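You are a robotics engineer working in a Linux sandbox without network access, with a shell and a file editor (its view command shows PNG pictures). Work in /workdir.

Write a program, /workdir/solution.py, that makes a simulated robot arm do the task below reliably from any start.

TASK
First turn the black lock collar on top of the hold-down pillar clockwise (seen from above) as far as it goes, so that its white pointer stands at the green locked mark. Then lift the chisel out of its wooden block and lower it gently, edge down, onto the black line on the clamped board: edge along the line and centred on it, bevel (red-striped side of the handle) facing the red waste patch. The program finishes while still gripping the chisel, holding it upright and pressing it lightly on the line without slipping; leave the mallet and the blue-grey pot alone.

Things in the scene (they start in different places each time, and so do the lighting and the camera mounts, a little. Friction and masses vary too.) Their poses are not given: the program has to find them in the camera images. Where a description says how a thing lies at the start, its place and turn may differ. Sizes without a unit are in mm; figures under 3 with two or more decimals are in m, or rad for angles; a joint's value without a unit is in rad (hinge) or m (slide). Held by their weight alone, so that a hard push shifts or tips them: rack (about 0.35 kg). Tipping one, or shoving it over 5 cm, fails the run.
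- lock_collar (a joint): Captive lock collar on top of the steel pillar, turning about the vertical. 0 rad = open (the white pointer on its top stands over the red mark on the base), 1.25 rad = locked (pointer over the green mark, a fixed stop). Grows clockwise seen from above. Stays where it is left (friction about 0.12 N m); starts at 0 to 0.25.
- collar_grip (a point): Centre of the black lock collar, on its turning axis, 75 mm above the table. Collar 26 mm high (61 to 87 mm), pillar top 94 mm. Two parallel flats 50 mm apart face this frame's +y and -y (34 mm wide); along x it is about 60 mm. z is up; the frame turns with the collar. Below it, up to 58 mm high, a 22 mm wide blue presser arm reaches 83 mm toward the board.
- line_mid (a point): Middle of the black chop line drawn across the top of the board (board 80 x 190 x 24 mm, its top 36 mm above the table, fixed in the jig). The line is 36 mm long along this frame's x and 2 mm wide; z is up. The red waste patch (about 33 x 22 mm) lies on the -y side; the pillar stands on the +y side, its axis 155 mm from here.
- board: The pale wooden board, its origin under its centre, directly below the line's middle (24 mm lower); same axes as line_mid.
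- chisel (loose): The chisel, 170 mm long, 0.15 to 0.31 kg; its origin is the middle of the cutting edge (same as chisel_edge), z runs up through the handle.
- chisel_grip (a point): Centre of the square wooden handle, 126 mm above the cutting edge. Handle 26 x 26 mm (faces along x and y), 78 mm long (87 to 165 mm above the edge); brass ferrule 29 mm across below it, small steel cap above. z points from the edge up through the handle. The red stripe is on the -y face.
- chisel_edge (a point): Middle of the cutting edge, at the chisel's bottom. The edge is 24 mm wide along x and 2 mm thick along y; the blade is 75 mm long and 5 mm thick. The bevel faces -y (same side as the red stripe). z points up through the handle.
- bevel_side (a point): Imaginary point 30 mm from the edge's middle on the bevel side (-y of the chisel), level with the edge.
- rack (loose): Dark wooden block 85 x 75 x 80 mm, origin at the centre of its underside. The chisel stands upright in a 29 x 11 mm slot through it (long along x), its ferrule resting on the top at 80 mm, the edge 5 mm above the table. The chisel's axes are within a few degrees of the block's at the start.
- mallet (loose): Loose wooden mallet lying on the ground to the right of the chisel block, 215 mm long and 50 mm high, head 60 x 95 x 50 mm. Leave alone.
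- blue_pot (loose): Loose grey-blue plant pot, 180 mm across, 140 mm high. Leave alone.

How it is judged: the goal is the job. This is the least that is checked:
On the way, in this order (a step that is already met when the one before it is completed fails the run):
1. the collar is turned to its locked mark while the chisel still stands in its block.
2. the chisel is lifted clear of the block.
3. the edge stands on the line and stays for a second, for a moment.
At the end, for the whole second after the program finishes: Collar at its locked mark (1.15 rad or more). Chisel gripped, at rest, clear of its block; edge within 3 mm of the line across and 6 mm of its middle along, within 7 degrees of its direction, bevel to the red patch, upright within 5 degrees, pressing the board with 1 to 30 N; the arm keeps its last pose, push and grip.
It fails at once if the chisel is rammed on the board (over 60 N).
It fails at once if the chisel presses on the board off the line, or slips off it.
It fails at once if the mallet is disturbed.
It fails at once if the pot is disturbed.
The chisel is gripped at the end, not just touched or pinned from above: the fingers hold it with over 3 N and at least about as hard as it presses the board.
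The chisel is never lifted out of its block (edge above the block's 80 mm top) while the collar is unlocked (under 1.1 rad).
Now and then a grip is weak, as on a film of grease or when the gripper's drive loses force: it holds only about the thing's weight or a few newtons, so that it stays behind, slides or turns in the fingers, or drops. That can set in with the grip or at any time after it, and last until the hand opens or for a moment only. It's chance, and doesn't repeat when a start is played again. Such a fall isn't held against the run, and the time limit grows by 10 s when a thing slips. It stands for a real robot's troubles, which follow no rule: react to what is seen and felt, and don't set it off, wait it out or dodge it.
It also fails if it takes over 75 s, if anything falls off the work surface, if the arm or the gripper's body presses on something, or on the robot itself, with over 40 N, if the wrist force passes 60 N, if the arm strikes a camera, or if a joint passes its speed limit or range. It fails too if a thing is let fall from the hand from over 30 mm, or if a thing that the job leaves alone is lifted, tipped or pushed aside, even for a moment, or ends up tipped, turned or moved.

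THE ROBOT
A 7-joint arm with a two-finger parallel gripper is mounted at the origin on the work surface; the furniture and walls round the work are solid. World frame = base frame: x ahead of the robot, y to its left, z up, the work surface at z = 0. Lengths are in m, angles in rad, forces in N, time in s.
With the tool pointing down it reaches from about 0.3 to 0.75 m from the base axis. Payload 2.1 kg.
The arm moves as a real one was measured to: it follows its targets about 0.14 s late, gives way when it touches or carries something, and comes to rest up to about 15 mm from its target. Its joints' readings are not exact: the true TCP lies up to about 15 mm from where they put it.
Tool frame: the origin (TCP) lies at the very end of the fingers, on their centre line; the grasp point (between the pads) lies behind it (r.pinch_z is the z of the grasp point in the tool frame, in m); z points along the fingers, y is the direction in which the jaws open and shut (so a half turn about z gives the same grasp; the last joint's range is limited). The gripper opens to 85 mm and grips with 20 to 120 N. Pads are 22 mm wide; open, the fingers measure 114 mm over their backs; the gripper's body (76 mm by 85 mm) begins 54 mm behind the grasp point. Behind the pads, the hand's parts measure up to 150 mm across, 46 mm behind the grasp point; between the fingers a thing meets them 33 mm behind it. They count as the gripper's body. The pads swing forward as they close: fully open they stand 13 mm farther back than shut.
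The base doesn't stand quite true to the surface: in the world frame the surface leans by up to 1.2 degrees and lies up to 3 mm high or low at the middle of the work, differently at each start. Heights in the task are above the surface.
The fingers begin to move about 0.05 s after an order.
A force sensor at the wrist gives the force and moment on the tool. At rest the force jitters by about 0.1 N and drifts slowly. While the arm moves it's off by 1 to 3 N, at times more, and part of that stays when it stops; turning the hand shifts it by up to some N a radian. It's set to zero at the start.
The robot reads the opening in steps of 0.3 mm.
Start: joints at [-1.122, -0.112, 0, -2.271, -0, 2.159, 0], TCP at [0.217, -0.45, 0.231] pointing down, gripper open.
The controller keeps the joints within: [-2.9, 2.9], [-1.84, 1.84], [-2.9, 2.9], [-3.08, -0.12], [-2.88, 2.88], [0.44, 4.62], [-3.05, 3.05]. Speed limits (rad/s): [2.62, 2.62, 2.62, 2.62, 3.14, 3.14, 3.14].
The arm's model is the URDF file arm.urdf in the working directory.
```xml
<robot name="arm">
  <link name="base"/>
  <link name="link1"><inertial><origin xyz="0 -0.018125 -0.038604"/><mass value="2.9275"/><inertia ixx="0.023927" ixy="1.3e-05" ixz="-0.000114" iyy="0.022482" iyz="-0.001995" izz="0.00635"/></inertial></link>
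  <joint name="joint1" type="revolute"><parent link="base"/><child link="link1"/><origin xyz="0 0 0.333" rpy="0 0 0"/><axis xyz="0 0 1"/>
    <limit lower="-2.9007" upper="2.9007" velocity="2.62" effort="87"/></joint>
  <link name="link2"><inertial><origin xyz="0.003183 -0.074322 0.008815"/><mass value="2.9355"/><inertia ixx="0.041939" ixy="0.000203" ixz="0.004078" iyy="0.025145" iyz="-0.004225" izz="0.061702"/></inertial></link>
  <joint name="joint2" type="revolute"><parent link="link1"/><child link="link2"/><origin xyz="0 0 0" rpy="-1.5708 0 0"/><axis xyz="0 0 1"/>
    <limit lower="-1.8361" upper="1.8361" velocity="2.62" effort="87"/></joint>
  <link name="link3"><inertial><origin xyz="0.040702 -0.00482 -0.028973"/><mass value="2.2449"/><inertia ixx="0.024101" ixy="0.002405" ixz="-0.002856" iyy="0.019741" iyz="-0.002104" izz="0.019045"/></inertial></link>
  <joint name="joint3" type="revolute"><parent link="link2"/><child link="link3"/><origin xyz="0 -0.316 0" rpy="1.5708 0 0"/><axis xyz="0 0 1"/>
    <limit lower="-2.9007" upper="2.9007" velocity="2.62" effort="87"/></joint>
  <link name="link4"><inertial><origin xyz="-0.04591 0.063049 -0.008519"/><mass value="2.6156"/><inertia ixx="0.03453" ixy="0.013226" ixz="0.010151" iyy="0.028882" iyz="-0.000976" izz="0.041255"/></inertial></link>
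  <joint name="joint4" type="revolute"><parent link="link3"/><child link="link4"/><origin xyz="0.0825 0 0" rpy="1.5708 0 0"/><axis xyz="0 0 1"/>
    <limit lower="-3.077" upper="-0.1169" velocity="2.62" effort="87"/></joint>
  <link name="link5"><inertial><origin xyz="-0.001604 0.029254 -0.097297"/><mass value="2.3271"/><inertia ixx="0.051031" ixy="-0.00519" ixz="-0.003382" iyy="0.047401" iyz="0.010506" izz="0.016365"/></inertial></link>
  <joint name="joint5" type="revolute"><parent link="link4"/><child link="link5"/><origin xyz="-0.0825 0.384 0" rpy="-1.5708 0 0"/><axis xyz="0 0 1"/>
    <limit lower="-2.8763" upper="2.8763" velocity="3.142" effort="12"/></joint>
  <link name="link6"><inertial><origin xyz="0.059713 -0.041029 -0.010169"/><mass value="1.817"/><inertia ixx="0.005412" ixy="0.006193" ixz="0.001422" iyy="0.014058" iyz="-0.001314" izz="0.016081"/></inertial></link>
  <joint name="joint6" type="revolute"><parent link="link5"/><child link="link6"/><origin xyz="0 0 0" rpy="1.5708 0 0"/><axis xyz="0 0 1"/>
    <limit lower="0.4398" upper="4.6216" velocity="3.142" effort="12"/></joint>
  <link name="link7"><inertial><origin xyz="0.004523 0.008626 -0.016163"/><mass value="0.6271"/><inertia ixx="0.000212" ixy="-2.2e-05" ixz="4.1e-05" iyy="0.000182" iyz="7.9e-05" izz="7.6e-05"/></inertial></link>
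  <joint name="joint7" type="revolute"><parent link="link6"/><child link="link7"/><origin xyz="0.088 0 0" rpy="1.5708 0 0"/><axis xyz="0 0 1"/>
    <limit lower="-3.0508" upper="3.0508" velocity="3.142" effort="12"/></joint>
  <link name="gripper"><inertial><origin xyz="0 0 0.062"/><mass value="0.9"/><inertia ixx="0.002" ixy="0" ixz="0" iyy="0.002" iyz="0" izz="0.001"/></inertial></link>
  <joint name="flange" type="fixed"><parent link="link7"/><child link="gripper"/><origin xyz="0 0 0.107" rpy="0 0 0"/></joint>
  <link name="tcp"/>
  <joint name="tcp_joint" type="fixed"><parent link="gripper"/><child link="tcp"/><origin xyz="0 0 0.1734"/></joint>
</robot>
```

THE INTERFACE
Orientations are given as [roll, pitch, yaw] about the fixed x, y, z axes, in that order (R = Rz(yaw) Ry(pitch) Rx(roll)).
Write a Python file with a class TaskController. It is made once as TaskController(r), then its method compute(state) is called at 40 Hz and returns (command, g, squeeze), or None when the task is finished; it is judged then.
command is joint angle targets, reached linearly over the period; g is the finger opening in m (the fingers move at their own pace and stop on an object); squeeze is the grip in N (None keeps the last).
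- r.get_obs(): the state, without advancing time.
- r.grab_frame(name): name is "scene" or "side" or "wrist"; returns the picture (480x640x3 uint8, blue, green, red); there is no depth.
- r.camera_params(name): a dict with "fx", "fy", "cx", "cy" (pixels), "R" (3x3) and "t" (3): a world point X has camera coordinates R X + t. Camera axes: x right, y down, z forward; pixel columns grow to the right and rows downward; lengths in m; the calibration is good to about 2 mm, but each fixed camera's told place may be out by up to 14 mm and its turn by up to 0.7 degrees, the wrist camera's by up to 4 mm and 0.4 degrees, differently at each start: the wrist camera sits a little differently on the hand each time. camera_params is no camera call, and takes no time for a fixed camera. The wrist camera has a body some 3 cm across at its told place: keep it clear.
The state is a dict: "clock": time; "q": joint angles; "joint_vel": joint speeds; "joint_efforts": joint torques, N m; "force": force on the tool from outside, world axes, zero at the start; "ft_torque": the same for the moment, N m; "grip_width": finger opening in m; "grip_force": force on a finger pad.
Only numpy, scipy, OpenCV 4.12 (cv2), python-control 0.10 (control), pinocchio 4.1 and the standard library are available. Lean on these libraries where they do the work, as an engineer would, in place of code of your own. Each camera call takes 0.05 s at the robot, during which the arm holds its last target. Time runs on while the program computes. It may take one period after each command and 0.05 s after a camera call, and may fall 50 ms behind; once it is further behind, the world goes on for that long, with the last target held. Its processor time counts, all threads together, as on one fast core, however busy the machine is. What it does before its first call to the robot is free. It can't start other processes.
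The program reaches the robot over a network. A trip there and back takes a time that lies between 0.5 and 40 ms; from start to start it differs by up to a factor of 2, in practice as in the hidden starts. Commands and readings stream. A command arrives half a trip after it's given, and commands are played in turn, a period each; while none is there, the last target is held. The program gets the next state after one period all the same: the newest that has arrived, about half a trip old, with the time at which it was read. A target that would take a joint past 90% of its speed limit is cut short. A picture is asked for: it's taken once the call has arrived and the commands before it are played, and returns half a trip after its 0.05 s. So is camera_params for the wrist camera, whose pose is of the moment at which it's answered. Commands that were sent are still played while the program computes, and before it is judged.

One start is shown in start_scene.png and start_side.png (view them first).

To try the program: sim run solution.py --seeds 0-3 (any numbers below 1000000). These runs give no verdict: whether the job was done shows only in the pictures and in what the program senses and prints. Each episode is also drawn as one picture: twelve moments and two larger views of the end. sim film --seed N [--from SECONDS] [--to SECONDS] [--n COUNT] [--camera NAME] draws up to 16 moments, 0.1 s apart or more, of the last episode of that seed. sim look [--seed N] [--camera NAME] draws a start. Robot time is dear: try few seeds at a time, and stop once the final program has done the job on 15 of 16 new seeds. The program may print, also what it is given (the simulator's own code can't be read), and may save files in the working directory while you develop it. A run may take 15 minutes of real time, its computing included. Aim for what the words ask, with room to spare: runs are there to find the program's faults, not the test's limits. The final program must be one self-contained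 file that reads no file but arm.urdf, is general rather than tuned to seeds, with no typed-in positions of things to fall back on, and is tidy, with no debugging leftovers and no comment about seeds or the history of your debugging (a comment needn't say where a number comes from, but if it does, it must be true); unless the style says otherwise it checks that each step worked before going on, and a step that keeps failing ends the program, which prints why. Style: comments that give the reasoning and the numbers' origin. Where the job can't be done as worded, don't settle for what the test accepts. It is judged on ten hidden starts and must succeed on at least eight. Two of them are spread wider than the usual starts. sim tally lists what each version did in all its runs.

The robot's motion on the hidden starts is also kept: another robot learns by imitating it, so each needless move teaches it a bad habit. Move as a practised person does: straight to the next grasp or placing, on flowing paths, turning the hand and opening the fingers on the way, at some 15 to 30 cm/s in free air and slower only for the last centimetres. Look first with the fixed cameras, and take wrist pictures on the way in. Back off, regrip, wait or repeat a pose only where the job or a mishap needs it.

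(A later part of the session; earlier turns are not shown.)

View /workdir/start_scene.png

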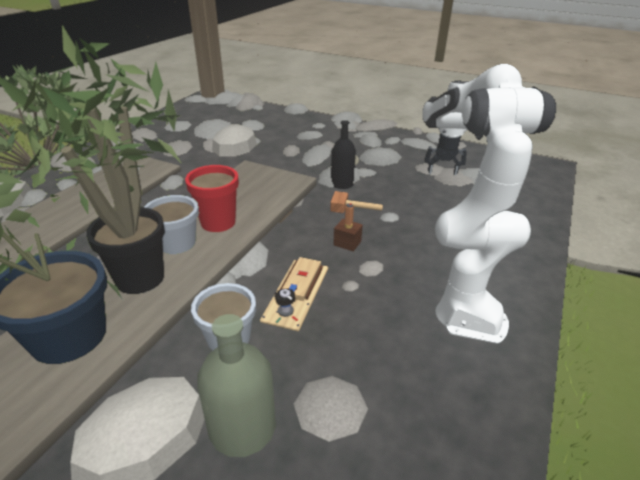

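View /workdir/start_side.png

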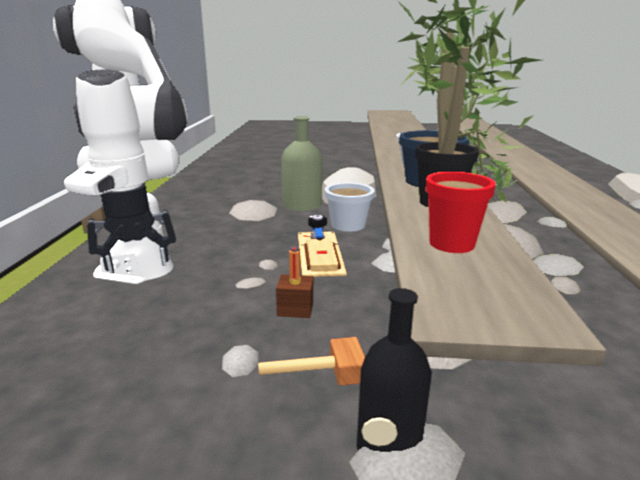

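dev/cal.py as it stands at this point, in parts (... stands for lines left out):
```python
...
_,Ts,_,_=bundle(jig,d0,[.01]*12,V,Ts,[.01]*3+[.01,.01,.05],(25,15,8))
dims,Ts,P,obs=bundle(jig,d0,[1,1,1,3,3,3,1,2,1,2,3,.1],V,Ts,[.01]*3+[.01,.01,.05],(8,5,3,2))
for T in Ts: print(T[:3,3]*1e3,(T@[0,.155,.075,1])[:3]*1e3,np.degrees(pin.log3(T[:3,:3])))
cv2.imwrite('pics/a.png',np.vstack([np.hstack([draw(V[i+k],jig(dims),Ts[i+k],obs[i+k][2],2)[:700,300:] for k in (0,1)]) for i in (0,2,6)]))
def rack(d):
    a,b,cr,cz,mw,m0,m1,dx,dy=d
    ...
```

```bash
cd /workdir; dev/go.sh 3
cat > dev/ana.py <<'E'
import sys,pickle; sys.path.insert(0,'.'); from solution import *
np.set_printoptions(precision=2,suppress=True,linewidth=200)
d=pickle.load(open(f'data/r{sys.argv[1]}.pkl','rb')); arm=Arm()
if len(sys.argv)>2:
    t0,t1,k=map(float,sys.argv[2:5])
    for l in [l for l in d['log'] if t0<=l['st']['clock']<=t1][::int(k)]:
        s=l['st']; p=frame_to_pose(arm.hand(s['q'])); print('%.2f'%s['clock'],l['ph'][-22:].ljust(22),(p[:3]*1e3).round(1),'%.2f'%p[3],'e',((p-l['ref'])*1e3).round(1),'F',s['force'].round(1),'Tz %.2f'%s['ft_torque'][2],'w %.1f gf %.0f'%(s['grip_width']*1e3,s['grip_force']),l['push'])
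    sys.exit()
ims=[]
for i,p in enumerate(d['pics']):
    im=p['im'].copy()
    for f in d['fits']:
        if f['pic']!=i: continue
        v=View(im,d['lens'],f['VT'])
        for u in v.project(apply(f['T'],f['edges'][:,:3])):
            if abs(u).max()<2000: cv2.circle(im,tuple(np.round(u).astype(int).tolist()),1,(0,255,0),-1)
        Ta=arm.hand(p['a']['q'])@np.linalg.inv(arm.hand(p['b']['q']))@f['T']
        print(i,'%.2f'%p['b']['clock'],len(f['edges']),'q %.2f'%f['q'],f['T'][:3,3]*1e3,np.degrees(pin.log3(f['T'][:3,:3])),' with a:',Ta[:3,3]*1e3)
    ims.append(cv2.putText(im,'%d %.2f'%(i,p['b']['clock']),(5,20),0,.7,(0,255,0),2))
print('max cpu',sorted([round(l['cpu'],3) for l in d['log']])[-5:])
while len(ims)%3: ims.append(ims[0]*0)
cv2.imwrite('pics/a.png',np.vstack([np.hstack(ims[i:i+3]) for i in range(0,len(ims),3)]))
E
python3 dev/ana.py 3; python3 dev/ana.py 3 0 30 4
```

View /workdir/pics/a.png

```text
seed 3: ran (19.55 s, 0.28 s of it while the program computed)
  peaks (forces smoothed over 0.04 s; joint_speed as a share of its limit): {'wrist_N': 15.36, 'joint_speed': 0.35}
  printed:
    angle 0.18500000000000047
    TAG 0.458391
seed 3 drawn, picture: /workdir/pics/film_15_3.png
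1 run
0 0.38 44 q 1.00 [-0.54 -0.07 -1.78] [-0.11 -0.01 -0.01]  with a: [-0.57 -0.04 -1.78]
1 3.03 132 q 0.97 [571.38  63.1    1.49] [-0.18 -1.    6.87]  with a: [561.17  47.38   1.54]
2 3.86 132 q 0.08 [568.12  64.79  10.01] [-0.1  -0.21  7.19]  with a: [568.14  65.    16.67]
3 4.16 132 q 0.95 [562.09  49.25   0.31] [ 0.16 -1.08  4.6 ]  with a: [562.03  49.24   0.27]
4 4.81 132 q 0.92 [561.91  49.25   0.38] [ 0.15 -0.96  4.72]  with a: [561.93  49.2    0.39]
6 8.66 132 q 0.50 [562.18  50.24   9.7 ] [ 0.27 -2.12  4.61]  with a: [561.99  50.14  -1.63]
7 10.31 48 q 0.88 [ 391.2  -198.44   -3.18] [-0.07 -0.14 18.27]  with a: [ 394.76 -185.09   -3.22]
7 10.31 44 q 0.89 [ 388.85 -197.83    1.75] [-0.07 -0.13 19.77]  with a: [ 392.42 -184.44    1.72]
8 10.81 48 q 0.29 [ 397.98 -203.49   -7.1 ] [-0.04 -0.1  17.59]  with a: [ 398.7  -203.96   -2.03]
9 11.06 48 q 0.87 [ 393.7  -184.19   -4.08] [ 0.   -0.54 17.11]  with a: [ 393.7  -184.24   -4.08]
9 11.06 44 q 0.61 [ 392.15 -183.6     0.98] [-0.01 -0.54 19.36]  with a: [ 392.14 -183.66    0.98]
10 11.66 48 q 0.85 [ 394.57 -184.1    -3.8 ] [ 0.07 -0.88 17.08]  with a: [ 394.37 -184.     -4.05]
10 11.66 44 q 0.61 [ 393.12 -183.39    1.27] [ 0.04 -0.89 21.49]  with a: [ 392.93 -183.3     1.02]
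14 14.94 132 q 0.82 [567.28  56.29   0.71] [-0.59 -0.51  3.85]  with a: [558.63  45.89   0.65]
15 15.74 132 q 0.11 [567.12  55.61  -0.85] [-0.93 -0.06  2.64]  with a: [567.17  55.6    1.07]
16 18.19 132 q 0.13 [573.33  56.89  -1.08] [-0.45 -1.02  5.79]  with a: [573.33  56.89  -1.09]
max cpu [0.012, 0.016, 0.038, 0.046, 0.247]
0.38 k_collar/come_in/until [ 217.  -450.5  231.5] -1.12 e [-0.  -0.   0.  -0.  -0.1 -0. ] F [-0. -0. -0.] Tz -0.01 w 85.5 gf 0 0.0
0.47 k_collar/come_in/until [ 217.  -450.3  231.4] -1.12 e [-0.   0.  -0.1 -0.1  0.2  0.1] F [-0.2 -0.8  0.4] Tz -0.00 w 79.8 gf 0 0.0
0.57 k_collar/come_in/until [ 218.5 -447.4  230.3] -1.11 e [-0.   0.2 -1.2 -0.1  2.6  1.3] F [-1.2 -0.6  0.6] Tz -0.01 w 72.0 gf 0 0.0
0.68 k_collar/come_in/until [ 223.4 -439.2  229.5] -1.09 e [ 0.3 -0.3 -2.   0.7  3.2  1.7] F [-0.7 -0.6 -0.2] Tz 0.00 w 72.0 gf 0 0.0
0.78 k_collar/come_in/until [ 232.  -423.5  229.7] -1.04 e [ 0.4 -0.6 -1.8  1.   3.2  1.9] F [-1.2 -1.7 -1.3] Tz -0.00 w 72.0 gf 0 0.0
0.88 k_collar/come_in/until [ 243.9 -401.5  230.5] -0.97 e [ 0.5 -0.6 -1.   0.7  2.2  1.6] F [ 0.9  0.8 -0.1] Tz -0.01 w 72.0 gf 0 0.0
0.97 k_collar/come_in/until [ 256.9 -376.5  231.1] -0.90 e [ 0.4 -0.2 -0.4  0.3  1.6  1.4] F [ 0.4  0.6 -0.9] Tz -0.00 w 72.0 gf 0 0.0
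1.07 k_collar/come_in/until [ 269.8 -351.5  231.4] -0.82 e [ 0.2  0.1 -0.1  0.1  0.8  1.1] F [-0.   0.3 -1.6] Tz 0.00 w 72.0 gf 0 0.0
1.18 k_collar/come_in/until [ 282.7 -327.   231.4] -0.75 e [-0.  -0.1 -0.2 -0.2 -0.1  0.4] F [0.4 0.  0.2] Tz -0.01 w 72.0 gf 0 0.0
1.27 k_collar/come_in/until [ 295.9 -302.6  231.2] -0.68 e [ 0.  -0.5 -0.3 -0.4 -1.  -0.4] F [-0.5 -0.1 -0.4] Tz -0.01 w 72.0 gf 0 0.0
1.38 k_collar/come_in/until [ 309.1 -278.1  231.1] -0.60 e [ 0.1 -0.6 -0.4 -0.4 -1.1 -0.6] F [-0.9 -0.5  1.4] Tz -0.00 w 72.0 gf 0 0.0
1.48 k_collar/come_in/until [ 322.3 -253.4  231.1] -0.53 e [ 0.1 -0.7 -0.4 -0.5 -0.9 -0.4] F [ 1.4  0.1 -0.1] Tz -0.01 w 72.0 gf 0 0.0
1.57 k_collar/come_in/until [ 335.5 -228.7  231.2] -0.45 e [ 0.1 -0.7 -0.3 -0.5 -0.9 -0.5] F [-0.7 -1.1  0.5] Tz 0.01 w 72.0 gf 0 0.0
1.68 k_collar/come_in/until [ 348.6 -204.   231.3] -0.38 e [ 0.1 -0.7 -0.2 -0.5 -1.  -0.7] F [ 1.  -0.6  0.6] Tz -0.00 w 72.0 gf 0 0.0
1.77 k_collar/come_in/until [ 361.7 -179.2  231.3] -0.30 e [ 0.1 -0.6 -0.2 -0.5 -0.9 -0.8] F [ 0.9 -0.4  0.5] Tz 0.00 w 72.0 gf 0 0.0
1.88 k_collar/come_in/until [ 374.1 -154.   231.6] -0.23 e [-0.7 -0.2  0.1 -0.4 -1.  -1.2] F [ 0.5 -1.3 -1.5] Tz -0.01 w 72.0 gf 0 0.0
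1.98 k_collar/come_in/until [ 386.7 -129.1  232.1] -0.15 e [-1.3  0.   0.6 -0.2 -0.9 -1.4] F [ 0.1 -1.1  0.5] Tz -0.00 w 72.0 gf 0 0.0
2.08 k_collar/come_in/until [ 399.9 -104.4  232.3] -0.08 e [-1.3 -0.   0.8 -0.2 -0.8 -1.3] F [-1.7  0.4  0.4] Tz 0.01 w 72.0 gf 0 0.0
2.17 k_collar/come_in/until [413.4 -79.9 232. ] -0.00 e [-0.9 -0.2  0.5 -0.1 -0.6 -0.8] F [-0.7  0.7 -1.2] Tz -0.01 w 72.0 gf 0 0.0
2.27 k_collar/come_in/until [427.  -55.2 231.6] 0.07 e [-0.5 -0.3  0.1 -0.2 -0.3 -0. ] F [ 1.5  0.7 -0.5] Tz 0.00 w 72.0 gf 0 0.0
2.38 k_collar/come_in/until [440.3 -30.4 231.4] 0.14 e [-0.3 -0.2 -0.1 -0.  -0.2  0.8] F [-0.3  0.3  0.5] Tz -0.00 w 72.0 gf 0 0.0
2.48 k_collar/come_in/until [453.6  -5.7 231.4] 0.22 e [-0.2 -0.1 -0.1  0.1 -0.2  1. ] F [-0.  -0.4  0.1] Tz -0.01 w 72.0 gf 0 0.0
2.58 k_collar/come_in/until [466.9  19.1 231.5] 0.29 e [ 0.  -0.1  0.   0.1 -0.1  0.1] F [-0.7 -0.6 -1.2] Tz 0.01 w 72.0 gf 0 0.0
2.67 k_collar/come_in/until [480.4  43.9 231.5] 0.37 e [ 0.4 -0.1 -0.   0.1  0.1 -1.5] F [ 0.6  0.7 -1.9] Tz -0.00 w 72.0 gf 0 0.0
2.77 k_collar/come_in/until [493.5  68.6 231.3] 0.44 e [ 0.3  0.  -0.2  0.1  0.2 -1.2] F [ 0.5 -0.9  0.2] Tz 0.00 w 72.0 gf 0 0.0
2.88 k_collar/come_in/until [506.7  93.4 231.3] 0.52 e [ 0.3  0.  -0.2  0.1  0.2 -1.1] F [-0.1 -1.2 -1.3] Tz -0.00 w 72.0 gf 0 0.0
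3.03 k_collar/come_in/until [527.2 132.1 231.3] 0.63 e [ 0.2 -0.2 -0.2 -2.   0.2 -0.6] F [-0.3  0.2 -0.6] Tz 0.02 w 72.0 gf 0 0.0
3.13 k_collar/come_in/until [538.  152.4 230.6] 0.70 e [-0.5 -1.5 -0.8 -3.1 -0.  -0. ] F [-0.7  0.5 -0.1] Tz 0.01 w 72.0 gf 0 0.0
3.23 k_collar/come_in/until [546.6 171.3 228.1] 0.74 e [-0.   0.2 -0.3 -2.1  0.5 -0.2] F [ 0.7 -0.4  0.9] Tz 0.00 w 72.0 gf 0 0.0
3.33 k_collar/come_in/until [550.8 186.5 219.2] 0.77 e [ 0.   1.7 -0.3 -1.4  1.1  1.3] F [ 1.  -0.9  0.8] Tz 0.02 w 72.0 gf 0 0.0
3.43 k_collar/come_in/until [552.  198.  203.9] 0.79 e [ 0.1  1.7 -0.5  1.4  2.7  2.7] F [-1.5  0.4  1. ] Tz 0.00 w 72.0 gf 0 0.0
3.53 k_collar/come_in/until [552.2 207.2 186.1] 0.80 e [ 0.4  1.  -0.4  1.9  3.2  3.1] F [-0.7  1.1 -0.2] Tz -0.00 w 72.0 gf 0 0.0
3.63 k_collar/come_in/until [552.1 214.1 168.3] 0.81 e [ 0.3  0.7 -0.2  1.9  2.7  2.9] F [ 0.4  0.1 -0.2] Tz 0.00 w 72.0 gf 0 0.0
3.73 k_collar/come_in/until [551.8 217.5 150.6] 0.81 e [0.1 0.9 0.  1.7 2.1 2.2] F [-0.1  0.1  0.6] Tz -0.00 w 72.0 gf 0 0.0
3.88 k_collar/come_in/until [551.7 217.7 129. ] 0.81 e [-0.   0.5  0.4  1.5  1.5  1.9] F [-0.4  0.2 -1.2] Tz -0.00 w 72.0 gf 0 0.0
3.98 k_collar/come_in/until [551.7 217.7 122. ] 0.81 e [0.  0.5 0.5 1.3 1.5 1.3] F [-0.  -0.5 -0.6] Tz 0.00 w 72.0 gf 0 0.0
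4.08 k_collar/come_in/until [551.7 217.6 120.2] 0.81 e [0.  0.5 0.3 1.4 1.3 1.1] F [-0.3  0.  -0.5] Tz 0.00 w 72.0 gf 0 0.0
4.23 k_collar/come_in/until [551.7 217.6 120.1] 0.81 e [0.  0.5 0.3 0.5 1.1 1. ] F [-0.1  0.  -0. ] Tz -0.00 w 72.0 gf 0 0.0
4.33 k_collar/come_in/until [551.7 216.9 119.7] 0.80 e [ 0.3  0.8 -0.1 -1.4  0.6  0.5] F [-0.3 -0.2 -0.5] Tz 0.01 w 72.0 gf 0 0.0
4.43 k_collar/come_in/until [551.  213.9 118.8] 0.77 e [ 0.4  1.4 -1.  -1.  -0.9  0. ] F [-0.5  0.5  0.2] Tz 0.00 w 72.0 gf 0 0.0
4.53 k_collar/come_in/until [549.9 208.6 118.5] 0.73 e [ 0.5  1.1 -1.3  1.6 -2.8 -0.3] F [-0.8  0.4 -0.6] Tz -0.01 w 72.0 gf 0 0.0
4.63 k_collar/come_in/until [549.2 204.2 119. ] 0.70 e [ 0.5 -0.1 -0.8  3.3 -3.9 -0.8] F [-0.8 -0.2 -0.2] Tz 0.01 w 72.0 gf 0 0.0
4.73 k_collar/come_in/until [549.  202.8 119.6] 0.69 e [ 0.5 -0.8 -0.2  3.2 -4.1 -1.1] F [-0.5 -0.2 -0.1] Tz 0.01 w 72.0 gf 0 0.0
4.88 k_collar/come_in/until [549.  202.8 119.7] 0.69 e [ 0.5 -0.8 -0.1  3.2 -4.1 -1.2] F [-0.3  0.  -0.2] Tz 0.01 w 72.0 gf 0 0.0
4.98 k_collar/come_in/until [548.8 202.7 118.8] 0.69 e [ 0.5 -0.8  0.5  2.8 -3.9 -1.9] F [-0.3  0.1  0.4] Tz -0.00 w 72.0 gf 0 0.0
5.08 k_collar/come_in/until [548.2 202.5 113.3] 0.69 e [ 0.  -1.   1.   1.8 -3.9 -2.6] F [ 0.2 -0.7  0.8] Tz 0.01 w 72.0 gf 0 0.0
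5.18 k_collar/come_in/until [547.8 202.4 102.9] 0.70 e [-0.3 -1.1  1.   1.4 -3.9 -2.4] F [-0.6 -0.7  0.3] Tz 0.00 w 72.0 gf 0 0.0
5.28 k_collar/come_in/until [547.9 202.5  90.5] 0.70 e [-0.2 -1.   0.7  1.7 -4.  -1.9] F [-0.3 -0.5 -1.1] Tz -0.00 w 72.0 gf 0 0.0
5.38 k_collar/come_in/until [548.2 202.7  78.5] 0.69 e [ 0.2 -0.8  0.4  1.4 -3.7 -1.4] F [ 0.7 -0.  -0.2] Tz 0.01 w 72.0 gf 0 0.0
5.48 k_collar/come_in/until [548.5 203.   69.5] 0.69 e [ 0.4 -0.6  0.3  1.  -3.3 -1. ] F [-0.3  0.  -0.8] Tz -0.00 w 72.0 gf 0 0.0
5.58 k_collar/come_in/until [548.5 203.2  65.3] 0.69 e [ 0.4 -0.3  0.1  0.7 -2.8 -0.8] F [-0.1 -0.  -0.7] Tz -0.01 w 72.0 gf 0 0.0
5.68 lar/work_fingers/until [548.5 203.3  64.8] 0.69 e [ 0.4 -0.3  0.2  0.3 -2.4 -0.7] F [-0.2 -0.   0.1] Tz 0.00 w 72.0 gf 0 0.0
5.78 lar/work_fingers/until [548.5 203.2  64.8] 0.69 e [ 0.4 -0.3  0.1  0.2 -2.4 -0.6] F [-0.1 -0.2 -0.4] Tz -0.00 w 66.3 gf 0 0.0
5.88 ck_collar/work_fingers [548.5 203.2  64.8] 0.69 e [ 0.4 -0.3  0.1  0.2 -2.4 -0.6] F [-3.3  3.6  6.2] Tz -0.03 w 51.7 gf 4 0.0
5.98 ck_collar/work_fingers [547.9 204.   65.4] 0.69 e [-0.2  0.5  0.7 -1.3 -0.4  0.8] F [-2.1  0.2  2.6] Tz 0.11 w 48.7 gf 71 0.0
6.13 lock_collar            [547.9 204.   65.4] 0.69 e [-0.2  0.5  0.7 -1.3 -0.4  0.8] F [-1.6 -0.4  1.2] Tz 0.09 w 48.7 gf 71 0.0
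6.23 lock_collar            [547.9 204.1  65.4] 0.68 e [-0.2  0.5  0.8 -3.2 -0.4  0.7] F [-2.2 -0.6  1.1] Tz 0.14 w 48.7 gf 71 0.0
6.33 lock_collar            [547.9 204.   65.4] 0.62 e [-0.2  0.5  0.7 -5.7 -0.4  0.7] F [-1.7 -0.5  0.2] Tz 0.14 w 48.7 gf 71 0.0
6.43 lock_collar            [547.9 204.   65.4] 0.53 e [-0.2  0.5  0.7 -4.5 -0.4  0.8] F [-0.6 -1.3  0.2] Tz 0.15 w 48.7 gf 71 0.0
6.53 lock_collar            [547.9 204.   65.4] 0.42 e [-0.2  0.5  0.7 -1.5 -0.4  0.8] F [-1.5 -1.1  0.4] Tz 0.15 w 48.7 gf 71 0.0
6.63 lock_collar            [547.9 204.   65.4] 0.32 e [-0.2  0.5  0.7 -0.3 -0.4  0.8] F [ 0.1 -0.1  0.6] Tz 0.16 w 48.7 gf 71 0.0
6.73 lock_collar            [547.9 203.9  65.4] 0.21 e [-0.2  0.4  0.7  0.2 -0.4  0.8] F [-0.2 -0.7  0.3] Tz 0.16 w 48.7 gf 71 0.0
6.83 lock_collar            [547.9 203.9  65.4] 0.11 e [-0.2  0.4  0.7  0.4 -0.5  0.8] F [-1.  -0.9 -0.5] Tz 0.18 w 48.7 gf 71 0.0
6.93 lock_collar            [547.9 203.9  65.4] -0.00 e [-0.2  0.4  0.7  0.5 -0.4  0.8] F [-0.5 -1.3 -0.3] Tz 0.16 w 48.7 gf 71 0.0
7.03 lock_collar            [547.9 203.9  65.4] -0.11 e [-0.2  0.3  0.7  0.5 -0.4  0.7] F [-0.8 -2.  -0.4] Tz 0.16 w 48.7 gf 71 0.0
7.13 lock_collar            [547.9 203.8  65.4] -0.21 e [-0.2  0.3  0.7  2.7 -0.4  0.8] F [-0.5 -1.2 -1.5] Tz 0.16 w 48.7 gf 71 0.0
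7.23 lock_collar            [548.  203.8  65.4] -0.29 e [-0.1  0.3  0.7  6.2 -0.4  0.8] F [-1.2 -1.8 -0.3] Tz 0.16 w 48.7 gf 71 0.0
7.33 lock_collar            [548.  203.8  65.4] -0.34 e [-0.1  0.3  0.7  7.5 -0.4  0.8] F [-2.5 -1.9  0.3] Tz 0.14 w 48.7 gf 71 0.0
7.43 lock_collar            [548.  203.8  65.4] -0.37 e [-0.1  0.2  0.7  5.4 -0.4  0.8] F [-1.9 -1.6 -0.3] Tz 0.14 w 48.7 gf 71 0.0
7.53 lock_collar            [548.  203.8  65.4] -0.41 e [-0.1  0.2  0.7  4.1 -0.4  0.8] F [-1.5 -2.  -0.1] Tz 0.14 w 48.7 gf 71 0.0
7.63 lock_collar            [548.  203.8  65.4] -0.44 e [-0.1  0.3  0.7  3.6 -0.4  0.8] F [-2.1 -1.6  0. ] Tz 0.14 w 48.7 gf 71 0.0
7.73 lock_collar            [548.  203.8  65.4] -0.47 e [-0.1  0.2  0.7  3.4 -0.4  0.8] F [-2.3 -2.2  0.5] Tz 0.13 w 48.7 gf 71 0.0
7.83 lock_collar            [548.  203.7  65.4] -0.49 e [-0.1  0.2  0.7  3.4 -0.4  0.8] F [-2.5 -2.5  0.4] Tz 0.14 w 48.7 gf 71 0.0
7.93 lock_collar            [548.  203.7  65.4] -0.52 e [-0.1  0.2  0.7  3.5 -0.4  0.8] F [-3.  -1.9  0.8] Tz 0.14 w 48.7 gf 71 0.0
8.03 lock_collar/until      [548.  203.7  65.4] -0.54 e [ 0.  -0.  -0.  -1.6  0.  -0. ] F [-2.8 -2.1  0.6] Tz 0.80 w 48.7 gf 71 0.0
8.13 lock_collar/until      [547.5 203.6  64.8] -0.54 e [-0.5 -0.2 -0.6 -0.8 -0.4  1.1] F [-0.7 -0.1 -0.2] Tz 0.01 w 58.3 gf 0 0.0
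8.23 lock_collar/until      [547.5 203.6  64.7] -0.54 e [-0.5 -0.2 -0.6 -0.8 -0.5  1.2] F [-0.  -0.1  0.1] Tz 0.00 w 66.0 gf 0 0.0
8.33 lock_collar/until      [547.5 203.6  64.8] -0.54 e [-0.4 -0.2 -0.6 -0.8 -0.4  1.1] F [-0.1 -0.2 -0.6] Tz -0.00 w 66.0 gf 0 0.0
8.43 lock_collar/until      [548.1 203.8  67.3] -0.54 e [ 0.1  0.  -0.7 -0.9  0.4 -1.1] F [ 0.2 -0.4 -0.9] Tz -0.01 w 66.0 gf 0 0.0
8.53 lock_collar/until      [548.  203.7  77.4] -0.54 e [ 0.1 -0.  -0.8 -0.9  0.2 -0.8] F [ 0.  -0.6 -1.8] Tz 0.00 w 66.0 gf 0 0.0
8.68 e_chisel/come_in/until [548.7 203.9 108.3] -0.54 e [ 0.8  0.2 -0.9 -1.1  0.5 -2. ] F [ 0.7 -0.3  1.1] Tz 0.00 w 66.0 gf 0 0.0
8.78 e_chisel/come_in/until [548.  203.3 132.6] -0.54 e [ 0.2  0.  -1.5 -1.8 -0.2 -0.6] F [-1.   0.7 -0.9] Tz -0.00 w 60.2 gf 0 0.0
8.88 e_chisel/come_in/until [546.9 199.2 158.9] -0.53 e [ 0.7  0.1 -0.3 -0.7 -0.1 -1.4] F [ 0.7 -0.1 -0.5] Tz -0.00 w 60.0 gf 0 0.0
8.98 e_chisel/come_in/until [543.  187.8 184.8] -0.51 e [ 0.8 -0.1  0.7  0.5 -0.6 -1.4] F [ 2.7 -0.1 -0.2] Tz -0.00 w 60.0 gf 0 0.0
9.08 e_chisel/come_in/until [536.5 168.8 208.6] -0.48 e [ 1.2 -0.3  0.7  0.8 -1.2 -1.4] F [1.4 2.7 0.4] Tz 0.00 w 60.0 gf 0 0.0
9.18 e_chisel/come_in/until [527.4 144.1 225.4] -0.43 e [ 1.1 -0.5  0.2  0.1 -1.6 -1.1] F [1.2 0.  1.8] Tz -0.00 w 60.0 gf 0 0.0
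9.28 e_chisel/come_in/until [517.4 117.7 233.4] -0.38 e [ 0.7 -0.6 -0.1 -0.7 -1.6 -0.7] F [-0.6 -0.1  1.5] Tz -0.00 w 60.0 gf 0 0.0
9.38 e_chisel/come_in/until [506.9  91.4 234.9] -0.33 e [-0.2 -0.6 -0.1 -0.7 -1.7  1.1] F [-1.5 -0.4 -0.2] Tz -0.00 w 60.0 gf 0 0.0
9.48 e_chisel/come_in/until [497.   65.4 234.8] -0.28 e [-0.5 -0.3 -0.2 -0.4 -1.5  1.4] F [ 0.  -1.1  0.9] Tz 0.00 w 60.0 gf 0 0.0
9.58 e_chisel/come_in/until [487.3  39.3 234.8] -0.24 e [-0.5 -0.1 -0.2 -0.2 -1.2  1.4] F [-0.5 -0.8  1.4] Tz -0.00 w 60.0 gf 0 0.0
9.68 e_chisel/come_in/until [477.7  13.1 234.9] -0.19 e [-0.5  0.  -0.1  0.  -1.   1.5] F [-0.2 -1.   1.1] Tz 0.01 w 60.0 gf 0 0.0
9.78 e_chisel/come_in/until [468.2 -13.1 235. ] -0.14 e [-0.5  0.1 -0.   0.2 -0.9  1.4] F [-0.8  0.3  0.4] Tz -0.00 w 60.0 gf 0 0.0
9.88 e_chisel/come_in/until [458.7 -39.3 235. ] -0.09 e [-0.3  0.2  0.   0.3 -0.8  0.7] F [ 0.8 -0.5  0.3] Tz 0.01 w 60.0 gf 0 0.0
9.98 e_chisel/come_in/until [449.3 -65.5 235.1] -0.04 e [-0.1  0.3  0.1  0.5 -0.8 -0.3] F [-0.1 -1.1 -2.3] Tz 0.01 w 60.0 gf 0 0.0
10.08 e_chisel/come_in/until [439.9 -91.8 235. ] 0.01 e [ 0.1  0.3 -0.   0.4 -1.  -1.2] F [ 0.7  1.1 -0.8] Tz -0.00 w 60.0 gf 0 0.0
10.18 e_chisel/come_in/until [ 430.3 -118.   234.9] 0.06 e [ 0.2  0.3 -0.1  0.5 -0.9 -1.5] F [-0.4  0.3 -1. ] Tz 0.00 w 60.0 gf 0 0.0
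10.33 e_chisel/come_in/until [ 416.4 -156.2  234.9] 0.13 e [ 0.4  0.9 -0.1 -4.2 -0.5 -1.5] F [-1.4 -2.9  0.1] Tz -0.01 w 60.0 gf 0 0.0
10.43 e_chisel/come_in/until [ 408.3 -176.1  234.7] 0.17 e [ 0.2  2.1  0.2  0.1 -0.8 -1.5] F [-1.5 -1.3 -0.4] Tz 0.01 w 60.0 gf 0 0.0
10.53 e_chisel/come_in/until [ 400.  -191.1  231. ] 0.22 e [-0.8  0.5  1.1  0.1 -0.6 -1.4] F [-0.5 -1.4  1.6] Tz 0.01 w 60.0 gf 0 0.0
10.63 e_chisel/come_in/until [ 393.  -197.7  220.6] 0.28 e [-1.4 -0.4  1.2 -1.5 -0.6 -1.3] F [-1.3 -1.4 -0.6] Tz -0.01 w 60.0 gf 0 0.0
10.73 e_chisel/come_in/until [ 388.9 -198.   207.2] 0.32 e [-1.3 -0.   0.8 -3.1 -0.4 -0.6] F [ 0.3  0.  -1.6] Tz -0.01 w 60.0 gf 0 0.0
10.88 e_chisel/come_in/until [ 387.4 -197.2  194.5] 0.34 e [-1.1  0.5  0.3 -0.8  0.1  0.6] F [-0.3  0.1 -1.4] Tz 0.00 w 60.0 gf 0 0.0
10.98 e_chisel/come_in/until [ 387.8 -197.5  193.1] 0.34 e [-0.7  0.3  0.3 -0.8 -0.1  0.1] F [ 0.  -0.2 -0.2] Tz 0.00 w 60.0 gf 0 0.0
11.13 e_chisel/come_in/until [ 387.9 -197.5  193.1] 0.34 e [-0.7  0.2  0.3 -0.8 -0.1  0.1] F [-0.   0.  -0.3] Tz -0.00 w 60.0 gf 0 0.0
11.23 e_chisel/come_in/until [ 388.  -197.1  193. ] 0.34 e [-0.8 -0.8  0.3  0.3 -0.2  0.6] F [-0.5 -0.5  0.4] Tz 0.01 w 60.0 gf 0 0.0
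11.33 e_chisel/come_in/until [ 389.1 -194.   192.4] 0.34 e [-0.4 -2.  -0.3  0.9  0.9  0.5] F [-0.6 -0.5 -0.1] Tz -0.00 w 60.0 gf 0 0.0
11.43 e_chisel/come_in/until [ 390.3 -188.6  191.8] 0.34 e [-0.1 -1.8 -0.9  1.6  1.1  1.5] F [-0.1  0.3  0. ] Tz -0.01 w 60.0 gf 0 0.0
11.53 e_chisel/come_in/until [ 390.9 -185.   191.9] 0.34 e [ 0.  -0.9 -0.8  2.4  0.5  2.2] F [-0.5  0.6 -0.2] Tz 0.01 w 60.0 gf 0 0.0
11.68 e_chisel/come_in/until [ 391.3 -184.3  192.6] 0.34 e [ 0.3 -0.5 -0.1  2.4 -0.2  0.9] F [-0.2  0.  -0.3] Tz -0.00 w 60.0 gf 0 0.0
11.78 e_chisel/come_in/until [ 391.2 -184.3  192.3] 0.34 e [ 0.2 -0.5 -0.1  0.8 -0.6  0.6] F [-0.5 -0.3 -0. ] Tz 0.00 w 60.0 gf 0 0.0
11.88 e_chisel/come_in/until [ 391.  -183.7  189.2] 0.35 e [-0.1  0.1  0.3 -0.6 -0.6 -1.1] F [0.8 0.1 0.9] Tz 0.01 w 60.0 gf 0 0.0
11.98 e_chisel/come_in/until [ 390.8 -183.3  181.3] 0.37 e [-0.4  0.5  0.9 -2.6 -1.5 -1.6] F [ 0.   0.7 -0.1] Tz -0.00 w 60.0 gf 0 0.0
12.08 e_chisel/come_in/until [ 390.6 -183.3  169.8] 0.37 e [-0.6  0.5  1.1 -2.2 -1.8 -1.3] F [-0.5  0.1 -0. ] Tz -0.01 w 60.0 gf 0 0.0
12.18 e_chisel/come_in/until [ 390.8 -183.4  157.4] 0.37 e [-0.4  0.4  0.7 -1.6 -1.3 -0.6] F [-0.8 -0.7  0.3] Tz 0.00 w 60.0 gf 0 0.0
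12.28 e_chisel/come_in/until [ 391.1 -183.6  145.1] 0.37 e [-0.1  0.2  0.3 -1.3 -1.  -0. ] F [-0.9  0.2  0.7] Tz 0.00 w 60.0 gf 0 0.0
12.38 e_chisel/come_in/until [ 391.2 -183.7  134.7] 0.37 e [ 0.   0.1  0.2 -1.1 -0.6  0.5] F [-0.3  0.5 -1. ] Tz -0.00 w 60.0 gf 0 0.0
12.48 e_chisel/come_in/until [ 391.3 -183.8  128.8] 0.37 e [ 0.   0.   0.1 -1.3 -0.7  0.7] F [-0.1 -0.1 -0.9] Tz 0.01 w 60.0 gf 0 0.0
12.58 e_chisel/come_in/until [ 391.4 -183.9  127.5] 0.37 e [ 0.2 -0.   0.2 -1.1 -0.7  0.7] F [-0.2  0.1 -0.7] Tz -0.00 w 60.0 gf 0 0.0
12.68 sel/work_fingers/until [ 391.4 -183.9  127.5] 0.37 e [ 0.2 -0.   0.2 -1.  -0.7  0.6] F [ 0.  -0.  -0.2] Tz -0.01 w 57.5 gf 0 0.0
12.78 ke_chisel/work_fingers [ 391.4 -183.9  127.5] 0.37 e [ 0.2 -0.   0.2 -0.9 -0.6  0.6] F [-0.2 -0.1 -0.5] Tz 0.01 w 43.2 gf 0 0.0
12.88 ke_chisel/work_fingers [ 391.4 -183.9  127.5] 0.37 e [ 0.2 -0.   0.2 -0.9 -0.6  0.6] F [-0.8  1.1  0.9] Tz 0.01 w 28.1 gf 1 0.0
12.98 ke_chisel/work_fingers [ 391.6 -184.   127.6] 0.37 e [ 0.3 -0.2  0.4 -0.9 -0.8 -0.2] F [0.  0.1 0.4] Tz 0.00 w 25.6 gf 58 0.0
13.14 take_chisel/until      [ 391.6 -184.   127.6] 0.37 e [ 0.3 -0.2  0.4 -1.  -0.7 -0.2] F [-0.2  0.2 -0.1] Tz -0.00 w 25.6 gf 58 0.0
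13.24 take_chisel/until      [ 391.3 -183.9  127.9] 0.37 e [ 0.  -0.  -1.  -1.  -0.3  0.7] F [-0.3 -0.2 -3.8] Tz 0.01 w 25.6 gf 57 0.0
13.34 take_chisel/until      [ 390.  -183.3  131.4] 0.37 e [-1.2  0.5 -4.  -1.2  1.6  4.3] F [-0.7 -0.1 -3.7] Tz -0.00 w 25.6 gf 57 0.0
13.44 take_chisel/until      [ 390.2 -183.3  142.9] 0.37 e [-1.   0.5 -4.7 -1.   2.5  5. ] F [ 0.1  0.  -4.5] Tz -0.00 w 25.6 gf 57 0.0
13.54 take_chisel/until      [ 391.1 -183.6  160. ] 0.37 e [-0.1  0.2 -3.3 -0.5  2.   3. ] F [-1.3 -0.8 -5.2] Tz 0.00 w 25.6 gf 57 0.0
13.69 take_chisel/until      [ 391.3 -183.5  185.3] 0.37 e [ 0.1  0.3 -1.9 -0.1  0.9 -1.1] F [-0.9 -0.5 -3.4] Tz -0.01 w 25.6 gf 57 0.0
13.79 take_chisel/until      [ 390.7 -183.   201.5] 0.38 e [-0.5  0.8 -1.8  0.4  2.3  0.6] F [-0.7 -1.1 -1.7] Tz -0.00 w 25.6 gf 57 0.0
13.89 set_on_line/until      [ 391.1 -183.1  216.8] 0.38 e [-0.1  0.7 -1.   0.9  2.1 -0.7] F [-0.7 -1.3 -2.4] Tz -0.00 w 25.6 gf 58 0.0
13.99 set_on_line/until      [ 392.3 -181.7  227.1] 0.38 e [-0.   0.5 -0.5  2.7  2.1 -1.3] F [-1.5 -1.  -1.9] Tz -0.00 w 25.6 gf 58 0.0
14.09 set_on_line/until      [ 396.7 -175.6  231.3] 0.37 e [-0.3  0.2 -0.5  1.2  2.4 -1.4] F [-2.2 -1.2 -2.5] Tz -0.00 w 25.6 gf 58 0.0
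14.19 set_on_line/until      [ 405.5 -162.6  232.3] 0.35 e [-0.9  0.2  0.  -0.1  2.6 -2. ] F [-1.  -1.6 -3.8] Tz -0.00 w 25.6 gf 57 0.0
14.29 set_on_line/until      [ 418.8 -143.5  232.6] 0.32 e [-1.3  0.3  0.4 -0.4  3.5 -1.7] F [-0.2  0.2 -3.2] Tz -0.00 w 25.6 gf 57 0.0
14.44 set_on_line/until      [ 442.6 -110.9  232.5] 0.29 e [-1.9 -0.9  0.3  2.9  5.2 -0.3] F [-0.8 -0.3 -3.8] Tz -0.00 w 25.6 gf 58 0.0
14.54 set_on_line/until      [459.9 -87.5 232.5] 0.25 e [-1.  -0.1  0.2 -0.2  6.1 -0.4] F [-0.3 -0.2 -3. ] Tz 0.00 w 25.6 gf 58 0.0
14.64 set_on_line/until      [477.6 -63.2 232.3] 0.22 e [ 0.3  1.5  0.  -0.4  6.4 -0.8] F [-0.  -0.5 -3. ] Tz -0.00 w 25.6 gf 58 0.0
14.74 set_on_line/until      [494.5 -40.4 231.8] 0.20 e [ 0.8  1.6 -0.4 -0.3  5.3 -1.1] F [-1.1  1.8 -2.5] Tz 0.00 w 25.6 gf 58 0.0
14.84 set_on_line/until      [510.7 -18.3 231.6] 0.17 e [ 0.6  0.9 -0.6 -0.5  4.3 -0.4] F [-1.3 -1.8 -3.1] Tz 0.01 w 25.6 gf 58 0.0
14.99 set_on_line/until      [534.   13.7 231.6] 0.13 e [-0.1 -0.2 -0.6  3.7  3.2  0. ] F [-0.3 -0.1 -3.9] Tz -0.00 w 25.6 gf 58 0.0
15.09 set_on_line/until      [547.2  32.  231.1] 0.10 e [-0.  -0.1 -0.5  0.5  2.5 -0.2] F [-0.2 -0.4 -2.1] Tz -0.00 w 25.6 gf 58 0.0
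15.19 set_on_line/until      [557.9  47.5 227.5] 0.09 e [ 0.5  1.3 -0.3  0.9  2.2 -0.4] F [ 1.3  1.2 -1.6] Tz 0.01 w 25.6 gf 58 0.0
15.29 set_on_line/until      [564.1  56.7 219.2] 0.07 e [ 0.5  1.8 -0.4  1.7  1.7  1.2] F [-0.3  0.6 -2.2] Tz 0.01 w 25.6 gf 58 0.0
15.39 set_on_line/until      [566.3  59.2 207.7] 0.07 e [ 0.7  1.5 -0.6  1.4  1.3  1.8] F [ 1.1  1.8 -3.4] Tz 0.01 w 25.6 gf 58 0.0
15.49 set_on_line/until      [566.6  58.8 195.7] 0.07 e [ 0.9  0.9 -0.5  0.5  1.2  2.1] F [ 0.4 -0.1 -2.8] Tz 0.00 w 25.6 gf 58 0.0
15.59 set_on_line/until      [566.3  58.6 185. ] 0.07 e [ 0.5  0.7 -0.3  0.8  1.   2.1] F [-0.3  0.1 -4.5] Tz 0.01 w 25.6 gf 58 0.0
15.74 set_on_line/until      [565.9  58.6 176. ] 0.07 e [ 0.1  0.7 -0.   1.2  0.9  1.5] F [ 0.4  0.  -4. ] Tz 0.01 w 25.6 gf 58 0.0
15.84 set_on_line/until      [565.8  58.6 174.9] 0.07 e [-0.   0.7  0.2  1.3  0.9  1.1] F [-0.1 -0.2 -3.2] Tz 0.00 w 25.6 gf 58 0.0
15.94 set_on_line/until      [565.9  58.6 174.6] 0.07 e [0.1 0.7 0.7 1.4 0.9 0.3] F [ 0.2 -0.1 -2.8] Tz -0.00 w 25.6 gf 58 0.0
16.04 set_on_line/until      [565.8  58.5 173.2] 0.07 e [ 0.1  0.6  0.7  1.4  0.8 -0.1] F [-0.5 -0.4 -3.1] Tz 0.01 w 25.6 gf 58 0.0
16.14 set_on_line            [565.8  58.5 171.2] 0.07 e [0.1 0.6 0.2 1.3 0.7 0.2] F [-0.4 -0.2 -3.2] Tz -0.00 w 25.6 gf 58 0.0
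16.24 set_on_line            [565.9  58.5 169.3] 0.07 e [ 0.1  0.6 -0.1  1.2  0.6  0.5] F [ 0.2 -0.1 -2.9] Tz -0.01 w 25.6 gf 58 0.0
16.34 set_on_line            [565.9  58.5 167.9] 0.07 e [ 0.1  0.6 -0.   1.2  0.5  0.3] F [-0.  -0.1 -3.3] Tz -0.01 w 25.6 gf 58 0.0
16.44 set_on_line            [565.8  58.5 166.6] 0.07 e [0.  0.6 0.2 1.3 0.5 0.1] F [-0.2  0.1 -3. ] Tz -0.00 w 25.6 gf 58 0.0
16.54 set_on_line            [565.8  58.5 165.2] 0.07 e [0.  0.6 0.2 1.2 0.4 0.1] F [-0.2 -0.2 -2.9] Tz -0.00 w 25.6 gf 58 0.0
16.64 set_on_line            [565.9  58.5 163.7] 0.07 e [0. 0. 0. 0. 0. 0.] F [-1.5  0.2  3.1] Tz -0.01 w 25.6 gf 58 0.25
16.74 set_on_line            [566.3  58.5 163.8] 0.07 e [ 0.3  0.   0.1 -0.   0.1 -1.1] F [-0.7 -0.1 -0.3] Tz -0.01 w 25.6 gf 58 1.25
16.84 set_on_line            [566.3  58.5 163.8] 0.07 e [ 0.3  0.   0.1  0.   0.1 -1.1] F [-0.7  0.1 -0.5] Tz 0.01 w 25.6 gf 58 2.25
16.94 set_on_line            [566.2  58.6 163.8] 0.07 e [ 0.3  0.1  0.1  0.   0.1 -1.1] F [-1.   0.3  0.3] Tz -0.01 w 25.6 gf 58 3.25
17.04 set_on_line            [566.2  58.5 163.7] 0.07 e [ 0.2  0.   0.  -0.   0.1 -0.9] F [-0.9  0.   1.3] Tz 0.01 w 25.6 gf 58 4.25
17.14 set_on_line/until      [566.1  58.5 163.7] 0.07 e [ 0.2  0.  -0.   0.   0.1 -0.9] F [-0.8  0.1  1.8] Tz -0.01 w 25.6 gf 58 5.0
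17.24 set_on_line/until      [566.1  58.5 163.7] 0.07 e [ 0.2  0.  -0.   0.   0.1 -0.9] F [-0.8 -0.1  2.4] Tz 0.01 w 25.6 gf 58 5.0
17.34 set_on_line/until      [566.1  58.5 163.6] 0.07 e [ 0.2  0.  -0.1 -0.   0.1 -0.8] F [-0.7  0.   2.4] Tz -0.01 w 25.6 gf 58 5.0
17.44 set_on_line/until      [566.1  58.5 163.6] 0.07 e [ 0.2  0.  -0.1  0.1  0.  -0.8] F [-0.9  0.   2.5] Tz -0.00 w 25.6 gf 58 5.0
17.54 set_on_line/until      [566.1  58.5 163.7] 0.07 e [ 0.2 -0.  -0.  -0.   0.1 -0.9] F [-0.7 -0.   2.4] Tz 0.00 w 25.6 gf 58 5.0
17.64 set_on_line/until      [566.1  58.5 163.6] 0.07 e [ 0.2  0.  -0.   0.   0.1 -0.8] F [-0.8  0.1  2.3] Tz 0.00 w 25.6 gf 58 5.0
17.74 set_on_line/until      [566.1  58.5 163.7] 0.07 e [ 0.2  0.  -0.   0.   0.  -0.8] F [-0.9  0.3  2.3] Tz 0.00 w 25.6 gf 58 5.0
17.84 set_on_line/until      [566.1  58.5 163.6] 0.07 e [ 0.2 -0.  -0.1 -0.   0.  -0.7] F [-0.7  0.   2.4] Tz 0.01 w 25.6 gf 58 5.0
17.94 set_on_line/until      [566.1  58.5 163.7] 0.07 e [ 0.2  0.  -0.   0.   0.1 -0.8] F [-0.7 -0.   2.3] Tz -0.01 w 25.6 gf 58 5.0
18.04 set_on_line/until      [566.1  58.5 163.6] 0.07 e [ 0.2  0.  -0.1  0.   0.  -0.8] F [-0.7 -0.1  2.3] Tz -0.00 w 25.6 gf 58 5.0
```

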